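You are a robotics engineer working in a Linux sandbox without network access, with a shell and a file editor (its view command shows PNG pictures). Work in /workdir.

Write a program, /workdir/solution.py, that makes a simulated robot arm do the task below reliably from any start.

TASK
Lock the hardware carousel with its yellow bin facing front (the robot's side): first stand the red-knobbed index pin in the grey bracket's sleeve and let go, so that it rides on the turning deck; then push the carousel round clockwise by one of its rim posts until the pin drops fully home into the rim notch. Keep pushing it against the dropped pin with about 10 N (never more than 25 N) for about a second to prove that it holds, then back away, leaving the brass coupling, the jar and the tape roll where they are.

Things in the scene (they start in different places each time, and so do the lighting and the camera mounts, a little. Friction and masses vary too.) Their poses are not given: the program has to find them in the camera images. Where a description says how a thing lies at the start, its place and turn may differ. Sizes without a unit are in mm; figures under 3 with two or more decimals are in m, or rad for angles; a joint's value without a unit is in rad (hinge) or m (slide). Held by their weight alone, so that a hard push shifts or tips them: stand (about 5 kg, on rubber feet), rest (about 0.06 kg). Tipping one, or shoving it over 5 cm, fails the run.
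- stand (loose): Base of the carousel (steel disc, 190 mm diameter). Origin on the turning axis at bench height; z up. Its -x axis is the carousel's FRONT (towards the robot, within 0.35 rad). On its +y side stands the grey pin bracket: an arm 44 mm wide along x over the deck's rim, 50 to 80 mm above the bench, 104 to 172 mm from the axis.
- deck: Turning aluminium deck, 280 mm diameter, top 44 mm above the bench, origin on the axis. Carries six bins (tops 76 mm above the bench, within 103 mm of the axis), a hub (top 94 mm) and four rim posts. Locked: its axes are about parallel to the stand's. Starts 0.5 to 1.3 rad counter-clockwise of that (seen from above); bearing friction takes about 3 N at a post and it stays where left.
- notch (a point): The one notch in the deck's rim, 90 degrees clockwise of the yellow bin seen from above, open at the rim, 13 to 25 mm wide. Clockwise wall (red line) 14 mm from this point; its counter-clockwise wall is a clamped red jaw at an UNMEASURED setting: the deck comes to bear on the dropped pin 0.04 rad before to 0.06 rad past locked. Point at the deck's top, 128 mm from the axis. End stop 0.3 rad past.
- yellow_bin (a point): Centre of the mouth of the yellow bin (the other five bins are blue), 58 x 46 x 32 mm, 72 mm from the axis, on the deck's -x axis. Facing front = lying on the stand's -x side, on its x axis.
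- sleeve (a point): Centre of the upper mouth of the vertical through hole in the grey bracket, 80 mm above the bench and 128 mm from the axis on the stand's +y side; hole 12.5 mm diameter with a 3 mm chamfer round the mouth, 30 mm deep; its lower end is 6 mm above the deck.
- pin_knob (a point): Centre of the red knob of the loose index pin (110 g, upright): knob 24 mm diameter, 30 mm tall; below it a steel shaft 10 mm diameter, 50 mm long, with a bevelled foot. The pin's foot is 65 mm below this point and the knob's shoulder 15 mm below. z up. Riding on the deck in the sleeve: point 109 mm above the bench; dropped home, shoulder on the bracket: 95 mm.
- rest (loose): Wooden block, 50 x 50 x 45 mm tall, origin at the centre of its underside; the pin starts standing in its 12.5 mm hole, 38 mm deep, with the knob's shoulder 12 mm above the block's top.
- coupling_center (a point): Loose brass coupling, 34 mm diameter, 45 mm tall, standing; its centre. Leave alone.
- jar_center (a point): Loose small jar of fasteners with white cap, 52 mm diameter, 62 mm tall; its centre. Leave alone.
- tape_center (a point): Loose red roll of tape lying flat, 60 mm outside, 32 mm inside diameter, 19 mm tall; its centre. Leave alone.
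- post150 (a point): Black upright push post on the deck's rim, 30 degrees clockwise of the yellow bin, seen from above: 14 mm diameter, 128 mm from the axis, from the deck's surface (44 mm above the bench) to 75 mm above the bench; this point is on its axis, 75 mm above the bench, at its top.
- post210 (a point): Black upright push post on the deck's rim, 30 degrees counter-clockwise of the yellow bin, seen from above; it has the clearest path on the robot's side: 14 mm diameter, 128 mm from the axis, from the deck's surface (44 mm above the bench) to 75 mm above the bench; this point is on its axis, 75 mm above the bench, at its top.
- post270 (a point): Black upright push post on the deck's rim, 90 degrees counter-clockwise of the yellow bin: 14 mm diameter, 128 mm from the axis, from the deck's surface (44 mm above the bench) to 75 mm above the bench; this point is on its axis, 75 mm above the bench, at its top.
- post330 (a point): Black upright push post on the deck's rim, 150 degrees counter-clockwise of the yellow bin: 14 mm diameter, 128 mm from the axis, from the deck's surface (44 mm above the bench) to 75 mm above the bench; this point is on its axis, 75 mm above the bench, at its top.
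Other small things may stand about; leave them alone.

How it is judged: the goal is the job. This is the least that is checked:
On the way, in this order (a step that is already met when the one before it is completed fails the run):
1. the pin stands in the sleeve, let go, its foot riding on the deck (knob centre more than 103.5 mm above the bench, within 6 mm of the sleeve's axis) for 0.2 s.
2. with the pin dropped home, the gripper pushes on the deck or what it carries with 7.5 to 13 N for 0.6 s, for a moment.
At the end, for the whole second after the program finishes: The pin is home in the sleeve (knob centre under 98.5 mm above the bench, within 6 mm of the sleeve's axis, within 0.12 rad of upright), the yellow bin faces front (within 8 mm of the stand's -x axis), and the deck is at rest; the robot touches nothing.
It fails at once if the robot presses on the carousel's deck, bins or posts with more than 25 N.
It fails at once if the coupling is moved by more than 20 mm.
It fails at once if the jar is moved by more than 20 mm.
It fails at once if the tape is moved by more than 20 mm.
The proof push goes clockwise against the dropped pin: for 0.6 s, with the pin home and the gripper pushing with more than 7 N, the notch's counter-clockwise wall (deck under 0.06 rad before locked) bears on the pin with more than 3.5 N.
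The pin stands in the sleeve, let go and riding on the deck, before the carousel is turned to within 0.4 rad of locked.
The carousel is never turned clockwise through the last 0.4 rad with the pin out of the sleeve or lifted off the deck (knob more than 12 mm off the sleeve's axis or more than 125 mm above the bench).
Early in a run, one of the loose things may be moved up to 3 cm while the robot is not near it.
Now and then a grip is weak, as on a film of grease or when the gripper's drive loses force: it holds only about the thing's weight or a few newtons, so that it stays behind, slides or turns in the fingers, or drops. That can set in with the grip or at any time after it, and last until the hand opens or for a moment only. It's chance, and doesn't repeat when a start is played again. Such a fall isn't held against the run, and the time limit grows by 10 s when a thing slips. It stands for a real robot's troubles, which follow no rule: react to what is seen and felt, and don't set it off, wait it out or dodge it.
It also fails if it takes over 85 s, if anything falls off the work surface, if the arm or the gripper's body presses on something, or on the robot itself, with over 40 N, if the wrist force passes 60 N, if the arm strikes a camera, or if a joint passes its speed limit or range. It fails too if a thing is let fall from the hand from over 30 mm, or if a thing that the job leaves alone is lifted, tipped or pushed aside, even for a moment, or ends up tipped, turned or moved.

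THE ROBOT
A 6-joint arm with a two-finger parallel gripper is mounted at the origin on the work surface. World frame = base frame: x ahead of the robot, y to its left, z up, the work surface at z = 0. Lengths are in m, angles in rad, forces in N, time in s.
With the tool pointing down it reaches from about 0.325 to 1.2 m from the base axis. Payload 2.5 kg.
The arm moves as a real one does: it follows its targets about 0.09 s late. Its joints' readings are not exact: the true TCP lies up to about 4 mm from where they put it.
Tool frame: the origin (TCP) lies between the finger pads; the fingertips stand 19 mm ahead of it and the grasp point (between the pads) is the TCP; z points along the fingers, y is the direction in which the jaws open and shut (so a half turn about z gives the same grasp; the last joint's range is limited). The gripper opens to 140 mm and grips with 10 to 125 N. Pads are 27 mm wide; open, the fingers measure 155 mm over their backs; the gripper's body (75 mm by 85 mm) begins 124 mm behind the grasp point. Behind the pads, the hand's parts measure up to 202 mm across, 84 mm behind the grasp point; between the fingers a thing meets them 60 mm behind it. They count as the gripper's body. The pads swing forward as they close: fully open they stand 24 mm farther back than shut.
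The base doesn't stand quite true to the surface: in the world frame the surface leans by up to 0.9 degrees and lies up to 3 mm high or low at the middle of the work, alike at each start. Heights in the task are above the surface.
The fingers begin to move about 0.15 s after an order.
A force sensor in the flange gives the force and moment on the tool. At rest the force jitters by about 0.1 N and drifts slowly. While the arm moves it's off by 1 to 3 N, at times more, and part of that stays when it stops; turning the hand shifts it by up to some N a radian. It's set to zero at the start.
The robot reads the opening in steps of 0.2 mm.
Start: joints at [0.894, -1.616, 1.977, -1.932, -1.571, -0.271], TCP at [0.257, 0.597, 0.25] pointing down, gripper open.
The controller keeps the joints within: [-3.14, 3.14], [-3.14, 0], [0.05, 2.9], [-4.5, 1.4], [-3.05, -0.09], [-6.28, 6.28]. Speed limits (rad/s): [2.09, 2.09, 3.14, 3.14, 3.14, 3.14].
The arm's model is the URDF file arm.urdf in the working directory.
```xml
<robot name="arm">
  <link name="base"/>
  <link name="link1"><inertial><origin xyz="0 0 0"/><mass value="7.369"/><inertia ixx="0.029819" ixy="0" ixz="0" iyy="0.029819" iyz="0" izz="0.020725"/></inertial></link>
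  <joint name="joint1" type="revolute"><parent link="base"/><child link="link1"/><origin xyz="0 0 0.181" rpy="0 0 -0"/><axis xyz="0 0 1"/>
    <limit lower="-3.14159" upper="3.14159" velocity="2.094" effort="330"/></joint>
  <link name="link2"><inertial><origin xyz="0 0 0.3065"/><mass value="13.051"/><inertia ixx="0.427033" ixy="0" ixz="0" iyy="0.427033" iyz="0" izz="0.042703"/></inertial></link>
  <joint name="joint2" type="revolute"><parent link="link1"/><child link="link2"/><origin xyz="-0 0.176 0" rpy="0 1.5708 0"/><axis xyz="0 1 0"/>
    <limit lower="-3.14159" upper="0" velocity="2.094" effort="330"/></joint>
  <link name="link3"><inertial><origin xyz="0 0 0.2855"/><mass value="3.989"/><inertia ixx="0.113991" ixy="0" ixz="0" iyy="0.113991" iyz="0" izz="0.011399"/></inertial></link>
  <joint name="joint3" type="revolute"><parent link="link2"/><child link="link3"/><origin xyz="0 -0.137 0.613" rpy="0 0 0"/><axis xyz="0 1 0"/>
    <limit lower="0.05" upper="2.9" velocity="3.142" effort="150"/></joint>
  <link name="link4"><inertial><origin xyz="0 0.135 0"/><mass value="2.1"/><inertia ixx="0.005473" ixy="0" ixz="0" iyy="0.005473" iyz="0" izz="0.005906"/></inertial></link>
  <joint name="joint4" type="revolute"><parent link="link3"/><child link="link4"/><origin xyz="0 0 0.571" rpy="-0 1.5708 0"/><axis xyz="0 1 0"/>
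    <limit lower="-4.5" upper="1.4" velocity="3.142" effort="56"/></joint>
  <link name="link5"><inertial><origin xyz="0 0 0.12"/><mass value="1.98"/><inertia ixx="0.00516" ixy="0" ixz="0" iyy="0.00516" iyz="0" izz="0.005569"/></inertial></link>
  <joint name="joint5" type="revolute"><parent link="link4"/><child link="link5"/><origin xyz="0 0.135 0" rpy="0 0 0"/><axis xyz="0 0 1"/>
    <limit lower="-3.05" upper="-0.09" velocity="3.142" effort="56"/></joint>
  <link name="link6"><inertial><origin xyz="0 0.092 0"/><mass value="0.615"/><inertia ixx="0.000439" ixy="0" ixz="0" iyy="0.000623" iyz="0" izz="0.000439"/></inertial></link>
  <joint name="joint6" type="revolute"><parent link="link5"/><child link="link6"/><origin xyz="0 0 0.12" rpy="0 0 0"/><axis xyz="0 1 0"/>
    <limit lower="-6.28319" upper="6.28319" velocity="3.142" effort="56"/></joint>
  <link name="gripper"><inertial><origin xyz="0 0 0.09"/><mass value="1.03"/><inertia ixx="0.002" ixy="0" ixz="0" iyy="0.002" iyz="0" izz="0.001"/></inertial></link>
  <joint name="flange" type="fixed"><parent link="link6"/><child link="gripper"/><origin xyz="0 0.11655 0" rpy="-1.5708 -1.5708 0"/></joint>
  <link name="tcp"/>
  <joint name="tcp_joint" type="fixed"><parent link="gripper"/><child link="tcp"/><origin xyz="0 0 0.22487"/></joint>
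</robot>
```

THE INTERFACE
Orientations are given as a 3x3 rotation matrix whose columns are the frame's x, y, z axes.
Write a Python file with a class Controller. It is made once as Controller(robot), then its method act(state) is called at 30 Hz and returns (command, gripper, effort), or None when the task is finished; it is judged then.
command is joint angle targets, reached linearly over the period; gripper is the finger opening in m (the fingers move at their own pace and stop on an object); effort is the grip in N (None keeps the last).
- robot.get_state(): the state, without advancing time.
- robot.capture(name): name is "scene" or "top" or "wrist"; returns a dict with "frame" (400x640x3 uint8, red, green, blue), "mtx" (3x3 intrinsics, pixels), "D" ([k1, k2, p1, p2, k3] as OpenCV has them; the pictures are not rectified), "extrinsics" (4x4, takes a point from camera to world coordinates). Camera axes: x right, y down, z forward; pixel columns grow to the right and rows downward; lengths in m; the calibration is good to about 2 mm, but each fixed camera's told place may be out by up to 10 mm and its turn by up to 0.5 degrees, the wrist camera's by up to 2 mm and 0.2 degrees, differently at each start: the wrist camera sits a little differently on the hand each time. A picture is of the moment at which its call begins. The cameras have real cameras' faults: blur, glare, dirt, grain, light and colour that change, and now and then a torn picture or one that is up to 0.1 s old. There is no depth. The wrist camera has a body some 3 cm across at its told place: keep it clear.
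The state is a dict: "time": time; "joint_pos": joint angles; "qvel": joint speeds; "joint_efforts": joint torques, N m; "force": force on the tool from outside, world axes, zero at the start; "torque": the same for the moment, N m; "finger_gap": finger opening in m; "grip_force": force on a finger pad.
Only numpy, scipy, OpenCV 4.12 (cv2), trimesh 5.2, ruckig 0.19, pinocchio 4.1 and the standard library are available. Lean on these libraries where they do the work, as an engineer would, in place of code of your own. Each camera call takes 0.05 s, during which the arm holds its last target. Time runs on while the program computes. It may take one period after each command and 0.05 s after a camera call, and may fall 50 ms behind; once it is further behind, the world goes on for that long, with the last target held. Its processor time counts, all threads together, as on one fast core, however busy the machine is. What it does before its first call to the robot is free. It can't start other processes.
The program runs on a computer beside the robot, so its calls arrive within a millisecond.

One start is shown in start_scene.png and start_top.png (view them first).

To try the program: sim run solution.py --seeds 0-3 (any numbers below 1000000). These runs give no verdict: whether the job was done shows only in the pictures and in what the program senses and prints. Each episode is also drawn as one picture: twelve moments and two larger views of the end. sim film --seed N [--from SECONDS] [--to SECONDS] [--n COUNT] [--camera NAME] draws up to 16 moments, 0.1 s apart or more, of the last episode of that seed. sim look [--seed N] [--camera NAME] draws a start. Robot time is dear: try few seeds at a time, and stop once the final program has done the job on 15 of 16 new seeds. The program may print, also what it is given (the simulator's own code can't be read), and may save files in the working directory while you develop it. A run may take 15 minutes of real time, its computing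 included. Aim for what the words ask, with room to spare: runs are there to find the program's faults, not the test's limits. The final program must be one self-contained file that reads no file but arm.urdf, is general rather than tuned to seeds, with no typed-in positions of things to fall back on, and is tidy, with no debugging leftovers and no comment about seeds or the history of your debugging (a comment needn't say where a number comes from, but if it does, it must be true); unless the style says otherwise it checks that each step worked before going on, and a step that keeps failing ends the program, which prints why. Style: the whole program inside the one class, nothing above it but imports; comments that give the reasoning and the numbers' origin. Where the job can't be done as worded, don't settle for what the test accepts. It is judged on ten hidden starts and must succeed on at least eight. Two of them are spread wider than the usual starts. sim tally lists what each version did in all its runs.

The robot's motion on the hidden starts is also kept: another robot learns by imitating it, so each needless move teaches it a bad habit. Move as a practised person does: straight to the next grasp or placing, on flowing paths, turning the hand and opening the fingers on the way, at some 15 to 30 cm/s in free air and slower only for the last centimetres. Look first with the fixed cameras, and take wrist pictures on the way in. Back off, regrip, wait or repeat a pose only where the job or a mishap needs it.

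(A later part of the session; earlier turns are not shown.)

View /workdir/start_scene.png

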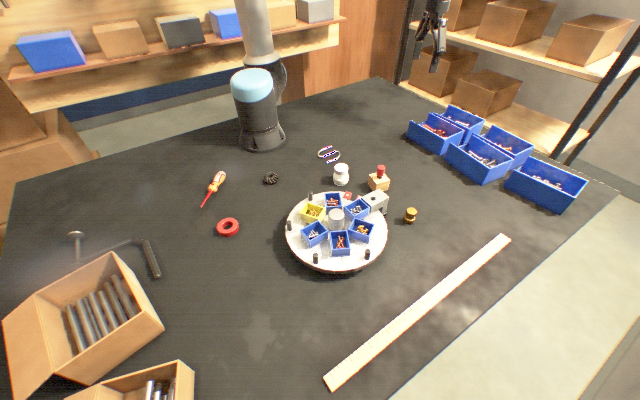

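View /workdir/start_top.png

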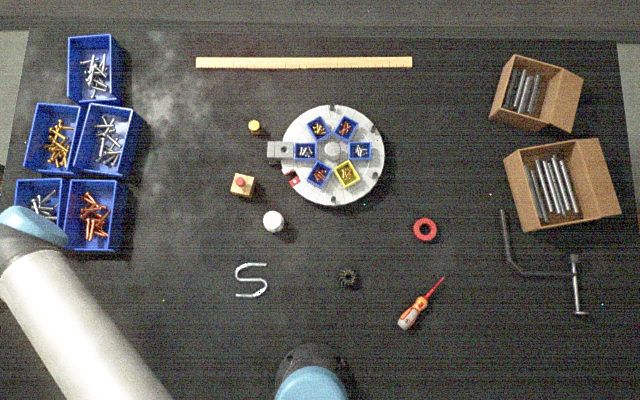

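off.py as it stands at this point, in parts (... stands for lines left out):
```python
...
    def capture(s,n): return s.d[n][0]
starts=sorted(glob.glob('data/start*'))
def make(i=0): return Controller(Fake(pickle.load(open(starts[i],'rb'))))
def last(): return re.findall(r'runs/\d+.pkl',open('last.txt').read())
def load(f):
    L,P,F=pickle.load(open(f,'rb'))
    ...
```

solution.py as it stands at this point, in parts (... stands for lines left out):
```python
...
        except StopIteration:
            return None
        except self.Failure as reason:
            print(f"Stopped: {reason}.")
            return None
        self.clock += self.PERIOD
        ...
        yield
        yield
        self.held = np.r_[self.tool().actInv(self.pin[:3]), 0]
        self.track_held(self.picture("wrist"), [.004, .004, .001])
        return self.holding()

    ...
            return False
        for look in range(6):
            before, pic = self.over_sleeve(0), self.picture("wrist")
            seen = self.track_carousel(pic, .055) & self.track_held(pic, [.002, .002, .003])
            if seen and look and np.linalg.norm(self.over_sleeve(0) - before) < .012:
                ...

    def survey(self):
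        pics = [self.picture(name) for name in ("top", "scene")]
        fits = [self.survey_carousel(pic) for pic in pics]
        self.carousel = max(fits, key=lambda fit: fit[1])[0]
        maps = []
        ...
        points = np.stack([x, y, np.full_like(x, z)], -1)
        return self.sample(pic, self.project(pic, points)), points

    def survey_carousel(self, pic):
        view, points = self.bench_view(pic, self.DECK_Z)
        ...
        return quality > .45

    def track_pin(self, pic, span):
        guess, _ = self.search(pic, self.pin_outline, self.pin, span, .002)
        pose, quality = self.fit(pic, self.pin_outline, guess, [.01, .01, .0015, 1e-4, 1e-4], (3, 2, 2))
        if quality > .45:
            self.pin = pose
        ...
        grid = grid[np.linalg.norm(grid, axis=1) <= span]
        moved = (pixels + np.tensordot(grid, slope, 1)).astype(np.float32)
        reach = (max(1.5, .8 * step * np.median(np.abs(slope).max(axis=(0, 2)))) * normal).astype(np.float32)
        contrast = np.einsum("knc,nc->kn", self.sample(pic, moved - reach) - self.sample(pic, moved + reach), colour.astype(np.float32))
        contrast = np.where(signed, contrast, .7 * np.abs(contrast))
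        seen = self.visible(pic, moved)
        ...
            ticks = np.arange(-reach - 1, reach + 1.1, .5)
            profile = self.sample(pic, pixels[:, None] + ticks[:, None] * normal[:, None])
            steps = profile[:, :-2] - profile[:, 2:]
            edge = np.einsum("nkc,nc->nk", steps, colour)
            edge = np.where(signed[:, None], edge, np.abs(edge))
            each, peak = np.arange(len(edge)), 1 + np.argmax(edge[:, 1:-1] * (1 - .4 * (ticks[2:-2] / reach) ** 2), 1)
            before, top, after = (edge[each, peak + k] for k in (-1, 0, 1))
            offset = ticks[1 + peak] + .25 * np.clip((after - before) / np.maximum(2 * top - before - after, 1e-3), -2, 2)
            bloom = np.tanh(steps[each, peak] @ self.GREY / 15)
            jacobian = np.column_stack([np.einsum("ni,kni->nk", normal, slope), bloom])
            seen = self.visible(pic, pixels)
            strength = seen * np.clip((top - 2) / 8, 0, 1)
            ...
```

```bash
cd /workdir; cp solution.py old1.py; cat > solution.py <<'E'
from collections import deque

import cv2
import numpy as np
import pinocchio
import ruckig
from scipy.spatial.transform import Rotation


class Controller:
    """Stands the index pin in its sleeve, pushes the carousel into lock and proves that it holds.

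    The job is a generator that yields once per control period; a step returns whether it worked.
    Things are found by fitting their outlines, built from the task's dimensions, to edges in the
    pictures: first in the fixed cameras, then in the wrist camera, whose errors move with the hand.

    Every pose is five numbers (m, rad):
      hand      TCP x, y, z, yaw, tilt about the jaw axis (the camera is on the side that yaw points to)
      pin       knob centre x, y, z, then bearing and lean of its axis (lean 0 is upright, pi on its head)
      carousel  axis x, y, height of the bench there, the deck's angle, the stand's angle
    """

    PERIOD = 1 / 30
    UP = np.array([0., 0., 1.])

    # From the task.
    DECK_R, DECK_Z, BIN_Z, BRACKET_Z = .140, .044, .076, .080
    TRACK_R = .128                      # radius of the posts and the sleeve
    POST_ANGLE = np.radians(210)        # the post with the clearest path
    KNOB_R, KNOB_HALF, SHAFT_R, FOOT = .012, .015, .005, .065
    RESTING_Z, RIDING_Z = .072, .109    # knob centre in the rest (45 + 12 + 15 mm) and on the deck
    TIP = .019                          # fingertips ahead of the TCP

    PAD_TO_POST = .015                  # half the shut fingers (8 mm) plus the post's radius
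    OPEN = .055                         # 15 mm of room each side of the knob
    GRIP = 40                           # N, ample for a 1.1 N pin
    PROOF = 9.5                         # N square to the post; friction along it adds about 1 N

    # Weights on red, green, blue that make each part stand out. RED is near zero for wood and for grey.
    GREY = np.array([1, 1, 1]) / 3
    BLUE = np.array([-.75, -.25, 1])
    YELLOW = np.array([.5, .5, -1])
    RED = np.array([1, -1.5, .5])

    class Failure(Exception):
        """A step that keeps failing, with the reason."""

    def __init__(self, robot):
        cv2.setNumThreads(1)
        self.model = pinocchio.buildModelFromUrdf("arm.urdf")
        self.data = self.model.createData()
        self.tcp = self.model.getFrameId("tcp")
        self.robot = robot
        self.state = robot.get_state()
        self.recent = deque(maxlen=6)
        self.joints = np.array(self.state["joint_pos"])
        start = self.tool()
        self.pose = np.r_[start.translation, np.arctan2(start.rotation[1, 0], start.rotation[0, 0]), 0]
        self.velocity, self.acceleration = np.zeros(5), np.zeros(5)
        self.aim(self.pose)
        self.opening, self.effort = self.state["finger_gap"], self.GRIP
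        self.carousel = self.pin = self.resting = None
        self.held = None                # knob centre in the tool frame, and the pin's lean from the hand
        self.script = self.job()

    def act(self, state):
        self.state = state
        self.recent.append(state)
        try:
            next(self.script)
        except StopIteration:
            return None
        except self.Failure as reason:
            print(f"Stopped: {reason}.")
            return None
        # The clock counts periods, not time, so that a picture delays the path but causes no jump.
        self.clock += self.PERIOD
        for axes, path in self.paths:
            self.pose[axes], self.velocity[axes], self.acceleration[axes] = path.at_time(self.clock)
        self.pose += self.offset
        self.joints = self.solve_joints(self.pose)
        return self.joints, self.opening, self.effort

    def job(self):
        self.survey()
        yield from self.stand_pin()
        yield from self.go_to_post()
        zero = yield from self.turn_deck()
        yield from self.prove(zero)
        self.aim(self.goal + [0, 0, .06, 0, 0])
        yield from self.arrive()
        print("Done: the pin is home and held the proof push.")

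    # ---------------------------------------------------------------- standing the pin in the sleeve

    def stand_pin(self):
        tilt = 0
        for _ in range(5):
            if (yield from self.pick(tilt)) and (yield from self.insert()):
                return
            print("The pin is neither in the hand nor seen in the sleeve; looking for it.")
            tilt = yield from self.recover()
            if tilt is None:
                return
        raise self.Failure("the pin did not reach the sleeve in five tries")

    def grasp_pose(self, pin, tilt):
        if abs(pin[4]) < 1:
            # This yaw keeps half the carousel in the wrist picture at the sleeve. The pads cover the
            # whole knob, with the tips 11 mm above the rest.
            return np.r_[pin[:3] + .003 * self.UP, self.carousel[4] + .4, 0]
        # A lying pin: the hand leans over the knob's top, camera uppermost, lowest pad corner 4 mm
        # above the bench (the pads are 27 mm wide).
        height = self.TIP * np.cos(tilt) + .0135 * np.sin(tilt) + .004 - self.KNOB_R
        return np.r_[pin[:3] + height * self.UP, self.wrap(pin[3] + np.pi, 1), -tilt]

    def pick(self, tilt):
        """Comes down on the knob, correcting from wrist pictures on the way, and grips it."""
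        over = lambda height: self.grasp_pose(self.pin, tilt) + [0, 0, height, 0, 0]
        self.opening, self.effort = self.OPEN, self.GRIP
        if np.linalg.norm((over(0) - self.pose)[:2]) > .02:
            self.aim(np.r_[over(0)[:2], .165, over(0)[3:]], climb=.07 if self.pose[2] > .165 else .2)
            yield from self.until(lambda: self.away() < .04 and self.askew() < .15)
            self.aim(over(.04), climb=.1)
            yield from self.until(lambda: self.away() < .002)
            # 60 mm covers the fixed cameras' error and a shift of the rest.
            self.track_pin(self.picture("wrist"), .06)
        # A picture can be 0.1 s old, so two must agree before the fingertips pass the knob's top.
        for _ in range(5):
            self.aim(over(min(.04, self.pose[2] - over(0)[2])), climb=.1)
            yield from self.until(lambda: self.away() < .002 and self.above() < .012)
            before = self.pin
            if self.track_pin(self.picture("wrist"), .06) and np.linalg.norm((self.pin - before)[:2]) < .008:
                break
            yield from self.wait(.1)
        else:
            return False
        self.aim(over(0), climb=.1)
        # The fingers start 0.15 s after the order, by when the hand has arrived.
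        yield from self.until(lambda: self.above() < .003 and self.away() < .002)
        self.opening = 0
        # The hand is still and the knob not yet touched: the best picture of where it will sit in the hand.
        yield from self.until(lambda: self.state["finger_gap"] < .045, 1)
        self.track_pin(self.picture("wrist"), .008)
        yield from self.until(lambda: self.state["grip_force"] > .6 * self.GRIP, .6)
        lean = self.pin[4] * np.sign(np.cos(self.pin[3] - self.pose[3])) - self.pose[4]
        self.held = np.r_[self.tool().actInv(self.pin[:3]), lean]
        return self.holding()

    def holding(self):
        """The jaws stand on the 24 mm knob and have felt it within the last 0.2 s."""
        return .015 < self.state["finger_gap"] < .03 and max(s["grip_force"] for s in self.recent) > .3

    def grip_weak(self):
        return self.state["grip_force"] < .6 * self.GRIP

    def carry(self, condition):
        """Moves on until the condition is met or the pin is lost; squeezes harder if the grip fades."""
        while not condition() and self.holding():
            if self.grip_weak():
                self.effort = 2 * self.GRIP
            yield
        return self.holding()

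    def lift(self, clear, top):
        """Lifts straight up towards `top` until past `clear`. A grip that fails at once is given up,
        since the pin has hardly left its support and can simply be gripped again."""
        start = self.pose[2]
        self.aim(np.r_[self.pose[:2], top, self.pose[3:]])
        yield from self.until(lambda: self.pose[2] > start + .008 or self.grip_weak())
        return not self.grip_weak() and (yield from self.carry(lambda: self.pose[2] > clear))

    def over_sleeve(self, foot_height):
        """Hand pose that holds the pin upright with its foot this far above the sleeve's mouth."""
        tilt = -self.held[3]
        # A hand that leans far does so outwards over the bracket, where nothing is in its way.
        pose = np.r_[0, 0, 0, self.carousel[4] + (np.pi / 2 if tilt > .5 else .4), tilt]
        pose[:3] = self.sleeve() + (foot_height + self.FOOT) * self.UP - self.orientation(pose) @ self.held[:3]
        return pose

    def insert(self):
        # The foot travels 22 mm above the bracket, so that it still clears if the pin slides a little.
        # The path bends once the shaft is out of the rest's 38 mm hole, or a fallen pin is above the bins.
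        clear = self.pose[2] + .045 if abs(self.held[3]) < .5 else .14
        if not (yield from self.lift(clear, self.over_sleeve(.022)[2])):
            return False
        self.aim(self.over_sleeve(.022))
        if not (yield from self.carry(lambda: self.away() < .012 and self.askew() < .1)):
            return False
        self.sight_sleeve()
        for _ in range(3):
            if not (yield from self.align()):
                return False
            seated = yield from self.seat()
            if not self.holding():
                return False
            # In a weak grip the hand can sink while the pin stands on the chamfer, so look before letting go.
            self.track_held(self.picture("wrist"))
            if seated and self.over_sleeve(0)[2] - self.pose[2] > .01:
                self.opening = self.OPEN
                yield from self.until(lambda: self.state["finger_gap"] > .03, 1)
                return self.pin_in_sleeve(self.picture("wrist"))
            self.aim(np.r_[self.pose[:2], self.over_sleeve(.012)[2], self.pose[3:]], climb=.05)
            yield from self.carry(lambda: self.above() < .003)
        raise self.Failure("the pin would not enter the sleeve")

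    def sight_sleeve(self):
        """Measures sleeve and pin in one picture, so that the camera's and the arm's errors cancel."""
        pic = self.picture("wrist")
        self.track_held(pic)
        return self.track_carousel(pic, .055)

    def align(self):
        """Brings the foot over the mouth and takes the deciding picture there, with the hand all but still."""
        for _ in range(6):
            self.aim(self.over_sleeve(.012), climb=.05)
            if not (yield from self.carry(lambda: self.away() < .0002 and self.above() < .001 and self.askew() < .002)):
                return False
            yield from self.wait(.06)
            if self.sight_sleeve() and np.all(np.abs(self.over_sleeve(.012) - self.goal) < [.004, .004, .008, .1, .03]):
                return True
        raise self.Failure("the wrist camera could not fix the sleeve")

    def seat(self):
        """Lowers the pin through the sleeve. The chamfer's friction can hold a foot that lands on it;
        the foot is then stepped 2.8 mm at a time (about the bore's play), on the way in which it sinks."""
        steps = .0028 * np.array([(-1, 0), (1, 0), (0, 1), (0, -1), (-2, 0), (2, 0), (0, 2), (0, -2),
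                                  (-1.5, 1.5), (1.5, 1.5), (1.5, -1.5), (-1.5, -1.5)])
        steps = deque(steps @ self.spin(self.pose[3])[:2, :2].T)
        best = mouth = self.over_sleeve(0)
        deepest = depth = yield from self.lower(mouth)
        # 12 mm down, the shaft is well past the chamfer.
        while depth < .012 and steps and self.holding():
            self.aim(self.pose + [0, 0, .004, 0, 0])
            yield from self.until(lambda: self.above() < .001)
            mouth = best + np.r_[steps[0], 0, 0, 0]
            self.aim(np.r_[mouth[:2], self.goal[2], mouth[3:]])
            yield from self.until(lambda: self.away() < .0005)
            depth = yield from self.lower(mouth)
            if depth > deepest + .0006:
                best, deepest = mouth, depth
            else:
                steps.popleft()
        return depth >= .012

    def lower(self, mouth):
        """Lowers until the foot touches, giving way sideways; returns how far below the mouth it got."""
        self.aim(np.r_[mouth[:2], self.pose[2], mouth[3:]])
        deck, zero, speed = self.BRACKET_Z - self.DECK_Z, None, 0
        while True:
            if speed < .02 and zero is None or zero is None:
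                zero = self.mean_force(2)
            force, sunk = self.state["force"] - zero, mouth[2] - self.pose[2]
            if force[2] > (2.5 if sunk > deck - .007 else 3.5) or sunk > deck + .007 or not self.holding():
                break
            # The arm yields about 1 mm to 14 N and stops 0.1 s late: slow where contact can come.
            to_chamfer, to_deck = max(-sunk, sunk - .007, 0), max(deck - .002 - sunk, 0)
            speed = min(speed + .3 * self.PERIOD, .016 + 4 * to_chamfer, .009 + 3.5 * to_deck, .06)
            sideways = (force[:2] - np.clip(force[:2], -1.2, 1.2)) * (sunk > .002)
            self.offset[:3] += np.r_[.001 * sideways, -speed] * self.PERIOD
            yield
        # Taking the target back to where the hand is keeps the lag from building up force.
        reached = self.tool().translation[2]
        self.offset[2] += reached - self.pose[2]
        yield
        return mouth[2] - reached

    # ---------------------------------------------------------------- after a slip

    def recover(self):
        """Finds the pin again and makes it graspable. Returns the hand's tilt for the next grasp,
        or None if the pin turns out to stand in the sleeve."""
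        self.opening = self.OPEN
        self.halt()
        yield from self.arrive()
        yield from self.until(lambda: self.state["finger_gap"] > .045, 1)
        pic = self.picture("wrist")
        for _ in range(4):
            if self.pin_in_sleeve(pic):
                return None
            if self.pin_in_rest(pic):
                return 0
            pic = yield from self.look_around()
            if pic is None:
                raise self.Failure("the pin is not to be seen in the rest, in the sleeve or on the bench")
            if self.pin[4] > 2:
                yield from self.topple(pic)
            elif self.pin[4] > 1:
                # Hand tilt at the grasp and at the sleeve add up to a quarter turn.
                for tilt in np.radians([45, 35, 27]):
                    if self.hindrance(pic, self.grasp_pose(self.pin, tilt)) == 0:
                        return tilt
                yield from self.move_clear(pic)
            pic = self.picture("wrist") if self.pin[4] > 1 else pic
        raise self.Failure("the fallen pin lies where the hand cannot take it")

    def look_around(self):
        """Looks down on the place where the pin was lost, then nearer and farther; returns the picture that shows it."""
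        lost, yaw = self.pose[:3].copy(), self.carousel[4] + .4
        self.aim(np.r_[lost[:2], .24, self.pose[3:]])
        yield from self.until(lambda: self.pose[2] > .15)
        # From this height the part of the picture free of fingers spans 240 mm, centred 80 mm ahead of the TCP.
        for ahead in (-.08, -.22, .08):
            spot = (lost + ahead * self.heading(yaw))[:2]
            self.aim(np.r_[spot * max(1, .36 / np.linalg.norm(spot)), .24, yaw, 0])
            yield from self.arrive()
            pic = self.picture("wrist")
            self.track_carousel(pic, .055)
            if self.pin_in_sleeve(pic) or self.pin_in_rest(pic) or self.pin_on_bench(pic):
                return pic
        return None

    def good_lie(self, pic, places, extra=lambda lie: 0):
        """Of the places (a function of the pin's bearing), the lying pose with most room for pin and hand."""
        def crowding(lie):
            along = lie[:3] + np.linspace(-.085, .025, 12)[:, None] * self.heading(lie[3])
            across = .02 * self.heading(lie[3] + np.pi / 2)
            return (5 * self.blocked(pic, np.vstack([along - across, along, along + across])) + 5 * extra(lie)
                    + self.hindrance(pic, self.grasp_pose(lie, np.pi / 4))
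                    + .1 * abs(self.wrap(lie[3] - self.pin[3])) * (self.pin[4] < 2))
        bench = self.carousel[2] + self.KNOB_R
        return min((np.r_[place[:2], bench, bearing, np.pi / 2] for bearing in np.radians(np.arange(0, 360, 30.))
                    for place in places(bearing)), key=crowding)

    def topple(self, pic):
        """Lays down a pin that stands on its knob by nudging the shaft's end with the shut fingers."""
        def finger(lie, ahead):
            tips = self.pin[:3] + ahead * self.heading(lie[3]) + .05 * self.UP
            return np.r_[tips + self.TIP * self.UP, self.wrap(2 * lie[3] + np.pi, 2 * self.pose[3]) / 2, 0]
        lie = self.good_lie(pic, lambda bearing: [self.pin[:3] - .027 * self.heading(bearing)],
                            lambda lie: sum(self.hindrance(pic, finger(lie, ahead), 0) for ahead in (.025, -.025)))
        start, end = finger(lie, .025), finger(lie, -.025)
        if self.hindrance(pic, start, 0) or self.hindrance(pic, end, 0):
            raise self.Failure("the fallen pin stands where the fingers cannot reach it")
        self.opening = 0
        self.aim(np.r_[start[:2], .14, start[3:]])
        yield from self.until(lambda: self.away() < .003 and self.askew() < .05)
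        self.aim(start, climb=.1)
        yield from self.until(lambda: self.above() < .004)
        self.aim(end, speed=.04)
        yield from self.arrive()
        self.opening, self.pin = 0, lie

    def move_clear(self, pic):
        """Takes a lying pin from straight above and lays it where a tilted hand has room."""
        if self.hindrance(pic, self.grasp_pose(self.pin, 0)):
            raise self.Failure("the fallen pin lies where the hand cannot take it")
        outward = self.pin[:2] - self.carousel[:2]
        outward = np.arctan2(outward[1], outward[0])
        lie = self.good_lie(pic, lambda bearing: [self.pin[:3] + far * self.heading(outward + turn)
                                                  for far in (.04, .08) for turn in (0, -.8, .8)])
        if not ((yield from self.pick(0)) and (yield from self.lift(.1, .12))):
            return
        down = self.grasp_pose(lie, 0) + [0, 0, .001, 0, 0]
        self.aim(np.r_[down[:2], .12, down[3:]])
        if (yield from self.carry(lambda: self.away() < .003 and self.askew() < .05)):
            self.aim(down, climb=.08)
            yield from self.arrive()
        self.opening = self.OPEN
        yield from self.until(lambda: self.state["finger_gap"] > .045, 1)

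    def hindrance(self, pic, pose, gap=OPEN):
        """Number of points of the hand that would meet something in this pose; many if it is out of reach."""
        frame = self.orientation(pose)
        # The wrist, 0.34 m behind the TCP, must keep away from the arm's own base.
        if np.linalg.norm((pose[:3] - .34 * frame[:, 2])[:2]) < .3:
            return 1000
        # Two boxes, the fingers and the linkage behind them, each a few millimetres oversize.
        side = gap / 2 + .011
        boxes = (np.mgrid[-.016:.016:3j, -side:side:7j, -.045:self.TIP:7j],
                 np.mgrid[-.022:.022:3j, -side - .04:side + .04:11j, -.12:-.055:5j])
        points = np.vstack([box.reshape(3, -1).T for box in boxes])
        return self.blocked(pic, pose[:3] + points @ frame.T)

    def blocked(self, pic, points):
        """Number of the points that lie in the carousel or may lie in another thing."""
        local = (points - self.carousel[:3]) @ self.spin(self.carousel[4])
        radius, z = np.hypot(local[:, 0], local[:, 1]), local[:, 2]
        posts = self.TRACK_R * self.heading(self.carousel[3] - self.carousel[4] + np.radians([150, 210, 270, 330]))
        # The task's sizes plus about 5 mm: deck, bins and hub, posts, bracket.
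        hit = (radius < .145) & (z < .049) | (radius < .108) & (z < .099)
        hit |= (np.linalg.norm(local[:, None, :2] - posts[:, :2], axis=2).min(1) < .015) & (z < .08)
        hit |= (np.abs(local[:, 0]) < .028) & (np.abs(local[:, 1] - .14) < .04) & (z < .085)
        # A point inside a loose thing (62 mm tall at most) is seen against that thing, not against the bench.
        u, v = np.clip(self.project(pic, points), 0, [639, 399]).astype(int).T
        return np.count_nonzero(hit | (z < .067) & (pic["clutter"][v, u] > 0))

    def map_clutter(self, pic):
        """Marks what stands out from the dark bench, other than the carousel and the pin."""
        bench = cv2.medianBlur(cv2.resize(pic["frame"], None, fx=.25, fy=.25, interpolation=cv2.INTER_AREA), 41)
        clutter = ((pic["image"] - cv2.resize(bench, (640, 400))).max(2) > 45).astype(np.uint8)
        eye, ring = pic["extrinsics"][:3, 3], self.heading(np.radians(np.arange(0, 360, 10.)))
        bracket = self.bracket_outline(self.carousel, eye)(self.carousel)[:, :3]
        for part in (self.carousel[:3] + self.DECK_R * ring + self.DECK_Z * self.UP,
                     np.vstack([bracket, bracket * [1, 1, 0]]),
                     self.pin_outline(self.pin, eye)(self.pin)[:, :3]):
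            hull = cv2.convexHull(self.project(pic, part).astype(np.int32))
            cv2.fillConvexPoly(clutter, hull, 0)
            cv2.polylines(clutter, [hull], True, 0, 9)
        pic["clutter"] = cv2.morphologyEx(clutter, cv2.MORPH_OPEN, np.ones((5, 5), np.uint8))

    # ---------------------------------------------------------------- turning and proving

    def behind_post(self, tips):
        """Shut fingers 8 mm behind the post, a finger's flat back towards it, tips this high above the bench."""
        angle = self.carousel[3] + self.POST_ANGLE
        point = self.TRACK_R * self.heading(angle) + (self.PAD_TO_POST + .008) * self.heading(angle + np.pi / 2)
        return np.r_[self.carousel[:3] + point + (tips + self.TIP) * self.UP, angle - np.pi, 0]

    def go_to_post(self):
        # At 140 mm the tips clear the riding pin's top (124 mm) and everything else on the carousel.
        cruise = self.behind_post(.14)
        self.aim(np.r_[self.pose[:2], cruise[2], self.pose[3:]])
        yield from self.until(lambda: self.pose[2] > cruise[2] - .018)
        self.aim(cruise)
        yield from self.until(lambda: np.linalg.norm(self.pose[:2] - self.sleeve()[:2]) > .03)
        self.opening, self.effort = 0, self.GRIP
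        yield from self.until(lambda: self.away() < .06 and self.askew() < .4)
        self.aim(self.behind_post(.085), climb=.12)
        yield from self.until(lambda: self.away() < .0005 and self.askew() < .01)
        # The fit at the sleeve is good to a few millimetres already. A picture that differs more is taken again.
        for _ in range(3):
            known = self.carousel
            if self.track_carousel(self.picture("wrist"), .03) and np.linalg.norm((self.carousel - known)[:2]) < .004:
                break
            yield from self.wait(.1)
        # 11 mm above the deck, the finger overlaps 20 mm of the post.
        self.aim(self.behind_post(.055), climb=.12)
        yield from self.until(lambda: self.above() < .002)

    def sweep(self, speed):
        """Takes the hand one period clockwise round the carousel's axis, turning with the deck."""
        angle = -speed * self.PERIOD / self.TRACK_R
        arm = self.pose[:3] - self.carousel[:3]
        self.offset += np.r_[self.spin(angle) @ arm - arm, angle, 0]

    def to_lock(self):
        """Angle that the post, taken to be on the finger, has left to its locked place."""
        arm = self.pose[:2] - self.carousel[:2]
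        post = np.arctan2(arm[1], arm[0]) - np.arctan(self.PAD_TO_POST / self.TRACK_R)
        left = self.wrap(post - self.POST_ANGLE - self.carousel[4])
        # The pin bears by 0.06 rad past locked, plus play and give; the end stop is at 0.3 rad.
        if left < -.2:
            raise self.Failure("the deck passed the locked position without the pin dropping")
        return left

    def wrist_push(self, periods=1):
        """The wrist sensor's reading of the clockwise push, with its offset still in it."""
        return self.mean_force(periods) @ self.heading(self.pose[3] - np.pi / 2)

    def turn_deck(self):
        """Pushes the deck round until it comes up against the pin; returns the wrist sensor's offset there."""
        zero, drag, speed, start = self.wrist_push(6), 4., 0., self.to_lock()
        while True:
            left, push = self.to_lock(), self.wrist_push() - zero
            if left > .08 and push > 15:
                yield from self.ease_off()
                raise self.Failure("the deck jams before the locked position")
            if left <= .08 and push > drag + 2.5:
                return zero
            # Turning the hand shifts the wrist sensor by several N. The pad force has no such offset (it reads
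            # half the load on one finger), so the offset is followed against it while the deck slides.
            zero += .25 * (push - 2 * self.state["grip_force"])
            drag += .1 * (push - drag)
            # Meet the post gently. The notch opens under the pin 0.07 rad before locked; at 12 mm/s even
            # the narrowest (3 mm of play) leaves 0.25 s for a fall that takes 0.05 s.
            wanted = .03 if start - left < .09 else np.clip(.012 + .45 * (left - .08), .012, .1)
            speed += np.clip(wanted - speed, -.012, .012)
            self.sweep(speed)
            yield

    def ease_off(self):
        self.aim(self.pose + np.r_[.01 * self.heading(self.pose[3] - np.pi / 2), 0, 0], speed=.05)
        yield from self.until(lambda: self.away() < .001)

    def prove(self, zero):
        """Holds the proof push for a second, sees that the pin is home, and checks the force on letting off."""
        for _ in range(3):
            held, deadline = 0, self.state["time"] + 8
            while held < 1.1 and self.state["time"] < deadline:
                self.to_lock()
                short = self.PROOF - (self.wrist_push() - zero)
                held = held + self.PERIOD if abs(short) < 1.7 else 0
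                # The finger yields about 1 mm to 5.5 N, so this gain settles in 0.4 s, well over the arm's lag.
                self.sweep(np.clip(.0005 * short, -.005, .005))
                yield
            pressed, home = self.wrist_push(6), self.pin_home() or self.pin_home()
            # Easing off shows the sensor's true zero, and frees a pin that is pinched half way down.
            yield from self.ease_off()
            zero = self.wrist_push(3)
            if home and held >= 1.1 and 7.5 < pressed - zero < 12.5:
                return
        raise self.Failure("the proof push was not steady at 10 N" if home else "the pin is not seen fully home")

    # ---------------------------------------------------------------- motion

    def aim(self, goal, speed=.3, climb=.2):
        """Plans a jerk-limited path from the present motion to the goal. Height is planned apart from
        the rest, so a goal changed on the way gives a rounded corner. Steps that go by feel add to `offset`."""
        self.goal = np.array(goal, float)
        run = np.abs(self.goal - self.pose)[:2] + 1e-9
        share = np.maximum(run / np.linalg.norm(run), .4)
        limits = np.array([[*(speed * share), climb, 1.5, .9], [.8, .8, .8, 4, 3], [5, 5, 6, 25, 20]])
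        self.paths, self.clock, self.offset = [], 0., np.zeros(5)
        for axes in ([0, 1, 3, 4], [2]):
            plan, path = ruckig.InputParameter(len(axes)), ruckig.Trajectory(len(axes))
            plan.current_position, plan.target_position = self.pose[axes], self.goal[axes]
            plan.current_velocity, plan.current_acceleration = self.velocity[axes], self.acceleration[axes]
            plan.max_velocity, plan.max_acceleration, plan.max_jerk = limits[:, axes]
            plan.synchronization = ruckig.Synchronization.Phase
            ruckig.Ruckig(len(axes)).calculate(plan, path)
            self.paths.append((axes, path))

    def halt(self):
        """Stops without turning back: braking takes about 0.2 s worth of the present speed."""
        self.aim(self.pose + .2 * self.velocity + .025 * self.acceleration)

    def away(self):
        return np.linalg.norm((self.goal + self.offset - self.pose)[:2])

    def above(self):
        return abs((self.goal + self.offset - self.pose)[2])

    def askew(self):
        return np.abs((self.goal + self.offset - self.pose)[3:]).max()

    def until(self, condition, limit=10.):
        deadline = self.state["time"] + limit
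        while not condition() and self.state["time"] <= deadline:
            yield

    def wait(self, seconds):
        yield from self.until(lambda: False, seconds)

    def arrive(self):
        """Waits for the path's end and then for the arm, which follows 0.1 s late."""
        yield from self.until(lambda: max(self.away(), self.above(), self.askew()) < .0005)
        yield from self.wait(.12)

    def mean_force(self, periods):
        return np.mean([state["force"] for state in self.recent][-periods:], 0)

    def tool(self, joints=None):
        pinocchio.framesForwardKinematics(self.model, self.data, self.state["joint_pos"] if joints is None else joints)
        return self.data.oMf[self.tcp].copy()

    def solve_joints(self, pose):
        """Newton steps from the last target, which is at most one period's travel away."""
        target, joints = pinocchio.SE3(self.orientation(pose), pose[:3]), self.joints.copy()
        for _ in range(3):
            error = pinocchio.log6(self.tool(joints).actInv(target)).vector
            joints += np.linalg.solve(pinocchio.computeFrameJacobian(self.model, self.data, joints, self.tcp), error)
        return joints

    @staticmethod
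    def orientation(pose):
        return Rotation.from_euler("ZYX", [pose[3], pose[4], np.pi]).as_matrix()

    @staticmethod
    def heading(angle):
        return np.stack([np.cos(angle), np.sin(angle), np.zeros_like(angle)], -1)

    @staticmethod
    def spin(angle):
        cos, sin = np.cos(angle), np.sin(angle)
        return np.array([[cos, -sin, 0], [sin, cos, 0], [0, 0, 1]])

    @staticmethod
    def wrap(angle, centre=0.):
        return (angle - centre + np.pi) % (2 * np.pi) - np.pi + centre

    # ---------------------------------------------------------------- finding things

    def sleeve(self):
        return self.carousel[:3] + self.TRACK_R * self.heading(self.carousel[4] + np.pi / 2) + self.BRACKET_Z * self.UP

    def survey(self):
        """Finds carousel and pin in both fixed cameras, since glare can all but blind either one."""
        for _ in range(3):
            pics = [self.picture(name) for name in ("top", "scene")]
            self.carousel, quality = max(map(self.survey_carousel, pics), key=lambda found: found[1])
            if quality > .55:
                break
        else:
            raise self.Failure("the fixed cameras do not show the carousel")
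        scores = []
        for pic in pics:
            # The knob is a small red spot on yellowish wood, which tells it from the tape and the red jaw.
            view, points = self.bench_view(pic, self.RESTING_Z + .005)
            r, g, b = cv2.split(view)
            red = np.minimum(r - g, r - 2 * g + b)
            spot = cv2.GaussianBlur(red, (0, 0), 2) - cv2.GaussianBlur(red, (0, 0), 5)
            score = np.maximum(spot, 0) * np.clip(cv2.GaussianBlur(g - b, (0, 0), 5), 0, 25)
            score[np.linalg.norm(points[..., :2] - self.carousel[:2], axis=2) < self.DECK_R + .025] = 0
            scores.append(score / max(score.max(), 1))
        # Each camera may be 20 mm (7 cells) out; take the spot that both support.
        near = np.ones((15, 15), np.uint8)
        both = (cv2.dilate(scores[0], near) + .1) * (cv2.dilate(scores[1], near) + .1)
        region = cv2.dilate((both == both.max()).astype(np.uint8), near)
        peaks = [np.argmax(score * region) for score in scores]
        knob = np.average(points.reshape(-1, 3)[peaks], 0, [score.flat[k] + 1e-6 for score, k in zip(scores, peaks)])
        self.pin = self.resting = np.r_[knob[:2], self.RESTING_Z, 0, 0]

    def bench_view(self, pic, z):
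        """The picture resampled onto the level plane at height z, in 3 mm cells over the work area."""
        x, y = np.meshgrid(np.arange(.22, .9, .003), np.arange(-.45, .55, .003), indexing="ij")
        points = np.stack([x, y, np.full_like(x, z)], -1)
        return self.sample(pic, self.project(pic, points)), points

    def survey_carousel(self, pic):
        """Finds the bright 280 mm disc, then sweeps the deck's and the stand's angles, then fits."""
        view, points = self.bench_view(pic, self.DECK_Z)
        grey = cv2.GaussianBlur(view.mean(2), (0, 0), 1)
        gx, gy = cv2.Sobel(grey, -1, 0, 1), cv2.Sobel(grey, -1, 1, 0)
        size = np.hypot(gx, gy) + 30
        a, b = np.mgrid[-50:51, -50:51] * .003
        ring = np.exp(-((np.hypot(a, b) - self.DECK_R) / .003) ** 2)
        score = -cv2.filter2D(gx / size, -1, ring * a) - cv2.filter2D(gy / size, -1, ring * b)
        pose = np.r_[points.reshape(-1, 3)[score.argmax(), :2], 0, 0, 0]
        # The sweeps go well beyond the task's ranges (deck 0.15 to 1.65 rad, stand within 0.35 rad).
        for axis, outline, angles in ((3, self.bins_outline, np.arange(-.5, 2.3, .05)),
                                      (4, self.bracket_outline, np.arange(-.7, .7, .025))):
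            trials = np.tile(pose, (len(angles), 1))
            trials[:, axis] = angles
            pose = max(trials, key=lambda trial: self.search(pic, outline, trial, {})[1])
        return self.fit(pic, self.carousel_outline, pose, [.02, .02, 0, .1, .1], (2.5, 2, 2))

    def track_carousel(self, pic, span):
        guess, _ = self.search(pic, self.carousel_outline, self.carousel, {0: span, 1: span}, 4)
        pose, quality = self.fit(pic, self.carousel_outline, guess, [.02, .02, .004, .03, .03], (6, 4, 2.5, 2))
        if quality > .4:
            self.carousel = pose
        return quality > .4

    def locate_pin(self, pic, pose, span):
        """Refits a pin that stands in a hole or lies on the bench; its height is known from its support."""
        outline, turn = (self.knob_outline, 0) if abs(pose[4]) < 1 else (self.pin_outline, .1)
        guess, _ = self.search(pic, outline, pose, {0: span, 1: span})
        return self.fit(pic, outline, guess, [.01, .01, 0, turn, 0])

    def track_pin(self, pic, span):
        pose, quality = self.locate_pin(pic, self.pin, span)
        if quality > .4:
            self.pin = pose
            if abs(pose[4]) < 1:
                self.resting = pose
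        return quality > .4

    def pin_in_rest(self, pic):
        pose, quality = self.locate_pin(pic, self.resting, .015)
        if quality > .5:
            self.pin = pose
        return quality > .5

    def pin_in_sleeve(self, pic):
        riding = np.r_[self.sleeve() + (self.RIDING_Z - self.BRACKET_Z) * self.UP, 0, 0]
        pose, quality = self.locate_pin(pic, riding, .006)
        if quality > .45:
            self.pin = pose
        return quality > .45

    def pin_on_bench(self, pic):
        """Tries the ways a fallen pin comes to rest, on its side or on its head, on every small red patch."""
        redness = np.minimum(pic["image"] @ self.RED, pic["image"][..., 0] - pic["image"][..., 1])
        _, _, stats, centres = cv2.connectedComponentsWithStats((redness > 35).astype(np.uint8))
        eye, trials = pic["extrinsics"][:3, 3], []
        for centre in centres[(stats[:, cv2.CC_STAT_AREA] > 80) & (stats[:, cv2.CC_STAT_AREA] < 1200)]:
            ray = pic["extrinsics"][:3, :3] @ np.r_[cv2.undistortPoints(centre, pic["mtx"], np.array(pic["D"])).ravel(), 1]
            at = lambda z: eye + ray * (self.carousel[2] + z - eye[2]) / ray[2]
            # Red things on the deck would be taken to lie behind it; the bench under its rim counts.
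            if np.linalg.norm((at(self.DECK_Z) - self.carousel[:3])[:2]) > self.DECK_R:
                trials += [np.r_[at(self.KNOB_R), bearing, np.pi / 2] for bearing in np.radians(np.arange(0, 360, 12.))]
                trials.append(np.r_[at(self.KNOB_HALF), 0, np.pi])
        if not trials:
            return False
        guess, _ = max((self.search(pic, self.pin_outline, trial, {0: .005, 1: .005}, 1.5) for trial in trials),
                       key=lambda found: found[1])
        pose, quality = self.fit(pic, self.pin_outline, guess, [.01, .01, 0, .2, 0])
        if quality > .55:
            self.pin = pose
            self.map_clutter(pic)
        return quality > .55

    def track_held(self, pic):
        """Follows the pin in the fingers, where it can slide up or down and turn about the jaw axis.
        Its sideways place in the picture gives the camera's mounting error."""
        hand = pic["hand"]
        known = np.r_[hand.act(self.held[:3]), self.pose[3], self.pose[4] + self.held[3]]
        near, near_score = self.search(pic, self.pin_outline, known, {0: .002, 1: .002}, 1)
        far, far_score = self.search(pic, self.pin_outline, known, {0: .002, 1: .002, 2: .03, 4: .3})
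        guess = known if near_score > far_score - .12 else np.r_[known[:2], far[2:]]
        pose, quality = self.fit(pic, self.pin_outline, guess, [.002, .002, 0, 0, .05])
        if quality < .35:
            return
        # Seen from the camera, a slide looks like a shift along the hand's x axis, which the pads rule out:
        # go along the line of sight to the height at which there is none.
        eye, forward = pic["extrinsics"][:3, 3], self.heading(self.pose[3])
        knob = eye + (pose[:3] - eye) * ((known[:3] - eye) @ forward) / ((pose[:3] - eye) @ forward)
        # Changes within the fit's scatter are no slip.
        if abs(knob[2] - known[2]) > .003:
            self.held[:3] = hand.actInv(knob)
        self.held[1] = hand.actInv(pose[:3])[1]
        if abs(pose[4] - known[4]) > .05:
            self.held[3] += pose[4] - known[4]

    def pin_home(self):
        """Reads the height of the knob's lower edge over the bracket in the scene camera, which sees it
        from the side. (The knob's top is of no use: it can glare white.)"""
        pic = self.picture("scene")
        guess, _ = self.search(pic, self.bracket_outline, self.carousel, {0: .025, 1: .025}, .7)
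        stand, _ = self.fit(pic, self.bracket_outline, guess, [.02, .02, 0, 0, .01], (2.5, 2))
        under = stand[:3] + self.TRACK_R * self.heading(stand[4] + np.pi / 2)
        guess, _ = self.search(pic, self.shoulder_outline, np.r_[under + .103 * self.UP, 0, 0], {2: .015}, .5)
        knob, quality = self.fit(pic, self.shoulder_outline, guess, [0, 0, .01, 0, 0], (2, 2))
        # This camera reads a home knob (95 mm) as about 98 mm and a riding one (109 mm) as about 112 mm.
        return quality > .5 and knob[2] - under[2] < .1025

    # ---------------------------------------------------------------- outlines
    # An outline takes a rough pose and the camera's place, picks the edges seen from there, and returns
    # a function from pose to rows of: point, outward normal, tangent, colour weights, signed.
    # A signed edge has more of its colour inside than outside; an unsigned one may go either way.

    @staticmethod
    def edges(points, normals, tangents, colour, signed):
        return np.column_stack([*np.broadcast_arrays(points, normals, tangents, colour), np.full(len(points), signed)])

    def arc(self, centre, radius, out, colour, signed=True, end=0):
        """Points on a level circle; `end` tells a cylinder's top (1) or bottom (-1), for views from the side."""
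        return self.edges(centre + radius * out, out + end * self.UP, np.cross(self.UP, out), colour, signed)

    def line(self, middle, half, count, normal, colour, signed=True):
        points = middle + np.linspace(-1, 1, count)[:, None] * half
        return self.edges(points, normal, half / np.linalg.norm(half), colour, signed)

    @staticmethod
    def placed(rows, rotation, origin):
        rows = rows.copy()
        rows[:, :9] = (rows[:, :9].reshape(-1, 3) @ rotation.T).reshape(-1, 9)
        rows[:, :3] += origin
        return rows

    def bins_outline(self, pose, eye):
        """The outer halves of the 58 x 46 mm bins: a wall's foot if it faces the camera, else its top."""
        eye, rows = (eye - pose[:3]) @ self.spin(pose[3]), []
        for k in range(6):
            out, across, _ = self.spin(k * np.pi / 3).T
            for normal, middle, half in ((out, .101 * out, .017 * across),
                                         (across, .082 * out + .023 * across, .014 * out),
                                         (-across, .082 * out - .023 * across, .014 * out)):
                z = self.DECK_Z if normal @ (eye - middle) > 0 else self.BIN_Z
                rows.append(self.line(middle + z * self.UP, half, 4, normal, self.YELLOW if k == 3 else self.BLUE))
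        rows = np.vstack(rows)
        return lambda p: self.placed(rows, self.spin(p[3]), p[:3])

    def bracket_outline(self, pose, eye):
        """The bracket's 44 x 68 mm top, and the dark lens where the two ends of the 12.5 mm bore overlap."""
        eye = (eye - pose[:3]) @ self.spin(pose[4])
        x, y, z = np.eye(3)
        top = .138 * y + self.BRACKET_Z * z
        rows = [self.line(top + .022 * side, .03 * y, 10, side, self.GREY, False) for side in (x, -x)]
        rows += [self.line(top + .034 * end, .018 * x, 8, end, self.GREY, False) for end in (y, -y)]
        out = self.heading(np.radians(np.arange(0, 360, 22.5)))
        ray = self.TRACK_R * y + .077 * z - eye
        slant = .027 * (x * ray[0] + y * ray[1]) / -ray[2]
        for height, other_end in ((.077, slant), (.050, -slant)):
            inside = np.linalg.norm(.00625 * out + other_end, axis=1) < .00625
            rows.append(self.arc(self.TRACK_R * y + height * z, .00625, out[inside], -self.GREY))
        rows = np.vstack(rows)
        return lambda p: self.placed(rows, self.spin(p[4]), p[:3])

    def carousel_outline(self, pose, eye):
        """Bins, bracket, and the rim except at the notch and under the bracket."""
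        out = self.heading(np.radians(np.arange(0, 360, 5.)))
        notch, bracket = self.heading(pose[3:] + np.pi / 2)
        rim = self.arc(self.DECK_Z * self.UP, self.DECK_R, out[(out @ notch < .97) & (out @ bracket < .945)], self.GREY)
        parts = self.bins_outline(pose, eye), self.bracket_outline(pose, eye)
        return lambda p: np.vstack([self.placed(rim, np.eye(3), p[:3])] + [part(p) for part in parts])

    def shoulder_outline(self, pose, eye):
        near = self.heading(np.arctan2(eye[1] - pose[1], eye[0] - pose[0]) + np.linspace(-1, 1, 13))
        rows = self.arc(-self.KNOB_HALF * self.UP, self.KNOB_R, near, self.RED)
        return lambda p: self.placed(rows, np.eye(3), p[:3])

    def knob_outline(self, pose, eye):
        return self.pin_outline(pose, eye, shaft=False)

    def pin_outline(self, pose, eye, shaft=True):
        attitude = lambda p: Rotation.from_euler("ZY", p[3:]).as_matrix()
        eye = (eye - pose[:3]) @ attitude(pose)
        eye /= np.linalg.norm(eye)
        bearing, slant, front = np.arctan2(eye[1], eye[0]), np.hypot(*eye[:2]), np.sign(eye[2])
        near = self.heading(bearing + np.radians(np.arange(-75, 76, 15.)))
        sides = self.heading(bearing + np.array([-.5, .5]) * np.pi)
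        # Facets and bevels make the knob look a little smaller than its nominal size.
        radius, face = self.KNOB_R - .0004, front * (self.KNOB_HALF - .0007) * self.UP
        rows = [self.arc(face, radius, -near, self.RED, end=front), self.arc(-face, radius, near, self.RED, end=-front)]
        rows += [self.line(radius * side, .012 * self.UP, 2 + int(6 * slant), side, self.RED) for side in sides]
        if slant < .5:
            # The glossy flank mirrors its surroundings, so it may be redder or paler than the end face.
            rows.append(self.arc(face, radius, near, self.RED, False))
        if shaft:
            foot = -(self.FOOT - .0025) * self.UP
            rows.append(self.arc(foot, self.SHAFT_R - .0005, -front * -near[1::2], self.GREY, False, -1))
            if eye[2] < .8:
                rows += [self.line(self.SHAFT_R * side - .044 * self.UP, .016 * self.UP, 2 + int(8 * slant), side,
                                   self.GREY, False) for side in sides]
        rows = np.vstack(rows)
        return lambda p: self.placed(rows, attitude(p), p[:3])

    # ---------------------------------------------------------------- matching outlines to pictures

    def picture(self, name):
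        state = self.robot.get_state()
        pic = dict(self.robot.capture(name))
        pic["image"] = cv2.GaussianBlur(pic["frame"].astype(np.float32), (0, 0), .7)
        if name == "wrist":
            pic["hand"] = self.tool(state["joint_pos"])
            pic["jaws"] = 850 * state["finger_gap"]     # half the gap in pixels: f = 360 px at 0.21 m
        return pic

    @staticmethod
    def project(pic, points):
        """OpenCV's lens model, written out because cv2.projectPoints is too slow for whole grids."""
        pose, mtx = pic["extrinsics"], pic["mtx"]
        k1, k2, p1, p2, k3 = pic["D"]
        cam = (points - pose[:3, 3]) @ pose[:3, :3]
        depth = np.maximum(cam[..., 2], .01)
        x, y = cam[..., 0] / depth, cam[..., 1] / depth
        r2 = np.minimum(x * x + y * y, 1.2)     # the polynomial folds back outside the picture
        radial = 1 + r2 * (k1 + r2 * (k2 + r2 * k3))
        u = x * radial + 2 * p1 * x * y + p2 * (r2 + 2 * x * x)
        v = y * radial + p1 * (r2 + 2 * y * y) + 2 * p2 * x * y
        return np.stack([mtx[0, 0] * u + mtx[0, 2], mtx[1, 1] * v + mtx[1, 2]], -1)

    @staticmethod
    def sample(pic, pixels):
        return cv2.remap(pic["image"], pixels.astype(np.float32), None, cv2.INTER_LINEAR, borderMode=cv2.BORDER_REPLICATE)

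    @staticmethod
    def visible(pic, pixels):
        """Inside the picture and not behind the fingers, whose extent is read off wrist pictures."""
        u, v = pixels[..., 0], pixels[..., 1]
        seen = (u > 4) & (u < 635) & (v > 4) & (v < 395)
        if "jaws" in pic:
            side = np.abs(u - 325)
            seen &= (v < 210) | (side < pic["jaws"]) & (v < 360) | (side > pic["jaws"] + 45) & (v < 245)
        return seen

    def trace(self, pic, place, pose, axes):
        """The outline in the picture: pixels, outward normals, pixel motion per unit of each axis, colours, signs."""
        rows = place(pose)
        points = rows[:, :3]
        nudged = [place(pose + 1e-5 * np.eye(5)[axis])[:, :3] for axis in axes]
        pixels = self.project(pic, np.stack([points, points + 1e-5 * rows[:, 3:6], points + 1e-5 * rows[:, 6:9], *nudged]))
        motion = (pixels[1:] - pixels[0]) / 1e-5
        normal = motion[1][:, ::-1] * [1, -1] / (np.linalg.norm(motion[1], axis=1, keepdims=True) + 1e-9)
        normal *= np.sign(np.sum(normal * motion[0], 1, keepdims=True))
        return pixels[0], normal, motion[2:], rows[:, 9:12], rows[:, 12] > 0

    def search(self, pic, outline, pose, spans, stride=2.):
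        """Best pose on a grid, `stride` pixels apart, within {axis: span} of the pose, and its score up to 1."""
        axes = list(spans)
        pixels, normal, motion, colour, signed = self.trace(pic, outline(pose, pic["extrinsics"][:3, 3]), pose, axes)
        grid = np.zeros((1, 0))
        for span, speed in zip(spans.values(), np.linalg.norm(motion, axis=2).mean(1)):
            ticks = np.linspace(-span, span, 2 * int(min(np.ceil(span * speed / stride), 45)) + 1)
            grid = np.column_stack([np.repeat(grid, len(ticks), 0), np.tile(ticks, len(grid))])
        moved = (pixels + np.tensordot(grid, motion, 1)).astype(np.float32)
        reach = (max(1.5, .8 * stride) * normal).astype(np.float32)
        step = self.sample(pic, moved - reach) - self.sample(pic, moved + reach)
        contrast = np.einsum("knc,nc->kn", step, colour.astype(np.float32))
        contrast = np.where(signed, contrast, .7 * np.abs(contrast))
        # Contrast saturates at some 20 grey levels, so many faint edges outvote a few strong ones.
        seen = self.visible(pic, moved)
        score = np.sum(seen * contrast / (np.abs(contrast) + 20), 1) / np.maximum(seen.sum(1), .6 * len(signed))
        best = pose.copy()
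        best[axes] += grid[score.argmax()]
        return best, score.max()

    def fit(self, pic, outline, guess, spread, reaches=(3, 2, 2)):
        """Robust least squares on the edges found within each reach (pixels) of the outline. `spread` is how far
        each axis may be from the guess, 0 to hold it. Returns the pose and the share of the outline that matches."""
        place, pose, axes = outline(guess, pic["extrinsics"][:3, 3]), guess.copy(), np.flatnonzero(spread)
        # One more unknown, within about 0.7 px: how far bright areas bloom into dark ones.
        prior = np.diag(np.r_[np.array(spread)[axes], .7] ** -2.)
        for reach in reaches:
            pixels, normal, motion, colour, signed = self.trace(pic, place, pose, axes)
            ticks = np.arange(-reach - 1, reach + 1.1, .5)
            profile = self.sample(pic, pixels[:, None] + ticks[:, None] * normal[:, None])
            steps = profile[:, :-2] - profile[:, 2:]
            edge = np.einsum("nkc,nc->nk", steps, colour)
            edge = np.where(signed[:, None], edge, np.abs(edge))
            # The strongest edge, nearer ones preferred, placed between samples by a parabola.
            each, peak = np.arange(len(edge)), 1 + np.argmax(edge[:, 1:-1] * (1 - .4 * (ticks[2:-2] / reach) ** 2), 1)
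            before, top, after = (edge[each, peak + k] for k in (-1, 0, 1))
            offset = ticks[1 + peak] + .25 * np.clip((after - before) / np.maximum(2 * top - before - after, 1e-3), -2, 2)
            bloom = np.tanh(steps[each, peak] @ self.GREY / 15)
            jacobian = np.column_stack([np.einsum("ni,kni->nk", normal, motion), bloom])
            seen = self.visible(pic, pixels)
            strength, miss = seen * np.clip((top - 2) / 8, 0, 1), offset
            for _ in range(4):
                weight = strength / (1 + (miss / (.3 * reach + .3)) ** 2) ** 2
                change = np.linalg.solve(jacobian.T @ (weight[:, None] * jacobian) + prior,
                                         jacobian.T @ (weight * offset) + prior @ np.r_[(guess - pose)[axes], 0])
                miss = offset - jacobian @ change
            pose[axes] += change[:-1]
        matched = (strength > .3) & (np.abs(miss) < 1.2)
        return pose, matched.sum() / max(seen.sum(), .5 * len(seen))
E
python - <<'E'
s=open('solution.py').read()
s=s.replace('''        deck, zero, speed = self.BRACKET_Z - self.DECK_Z, None, 0
        while True:
            if speed < .02 and zero is None or zero is None:
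                zero = self.mean_force(2)
''','''        deck, zero, speed = self.BRACKET_Z - self.DECK_Z, self.mean_force(4), 0
        while True:
''').replace("-front * -near[1::2]","front * near[1::2]").replace("self.opening, self.pin = 0, lie","self.pin = lie")
open('solution.py','w').write(s)
E
cat > t2.py <<'E'
from off import *
import os
c=make();ims=[]
fs=sorted(glob.glob('runs/*.pkl'))
for f in fs:
    L,P,F=load(f)
    H=[x for x in F if x[5]=='track_held']
    pk=[x for x in F if x[5]=='track_pin' and x[3][2]<.09]
    if len(H)<3 or len(pk)<2: continue
    out=f[5:-4]
    c.held=np.r_[P[H[0][0]]['hand'].actInv(pk[1][3][:3]),0];h0=c.held.copy()
    for i,n,g,r,q,by in H[1:]:
        p=P[i];c.pose=np.r_[0,0,0,r[3],0];rec=[]
        of=c.fit;os_=c.search;sc=[]
        c.fit=lambda *a,**k:(rec.append(of(*a,**k)),rec[-1])[1]
        c.search=lambda *a,**k:(sc.append(os_(*a,**k)),sc[-1])[1]
        t=time.process_time();c.track_held(p);t=time.process_time()-t;del c.fit,c.search
        k=p['hand'].actInv(rec[0][0][:3])-h0[:3]
        out+=f" | dx{k[0]*1e3:5.1f} y{(k[1]+h0[1])*1e3:5.1f} dz{(c.held[2]-h0[2])*1e3:5.1f} l{rec[0][0][4]:6.3f} q{rec[0][1]:.2f} s{sc[0][1]:.2f} {sc[1][1]-sc[0][1]:.2f}"
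    print(out,round(t,3))
for f in re.findall(r'runs/\d+.pkl',open('drop1.txt').read()):
    L,P,F=load(f);p=P[-1];c.carousel=[x for x in F if x[5]=='survey_carousel'][0][3];c.resting=[x for x in F if x[5]=='track_pin'][1][3]
    t=time.process_time();r=c.track_carousel(p,.055),c.pin_in_sleeve(p),c.pin_in_rest(p),c.pin_on_bench(p);print(r,c.pin,time.process_time()-t)
    if r[-1]:
        im=p['frame'][...,::-1].copy();im[p['clutter']>0,2]=255;im[p['clutter']>0,1]=0;ims.append(np.hstack([im,draw(c,p,'pin_outline',c.pin)]))
        if c.pin[4]<2: print([c.hindrance(p,c.grasp_pose(c.pin,t)) for t in np.radians([45,35,27,0])])
grid(ims,2,'a.png')
E
OMP_NUM_THREADS=1 python t2.py
```

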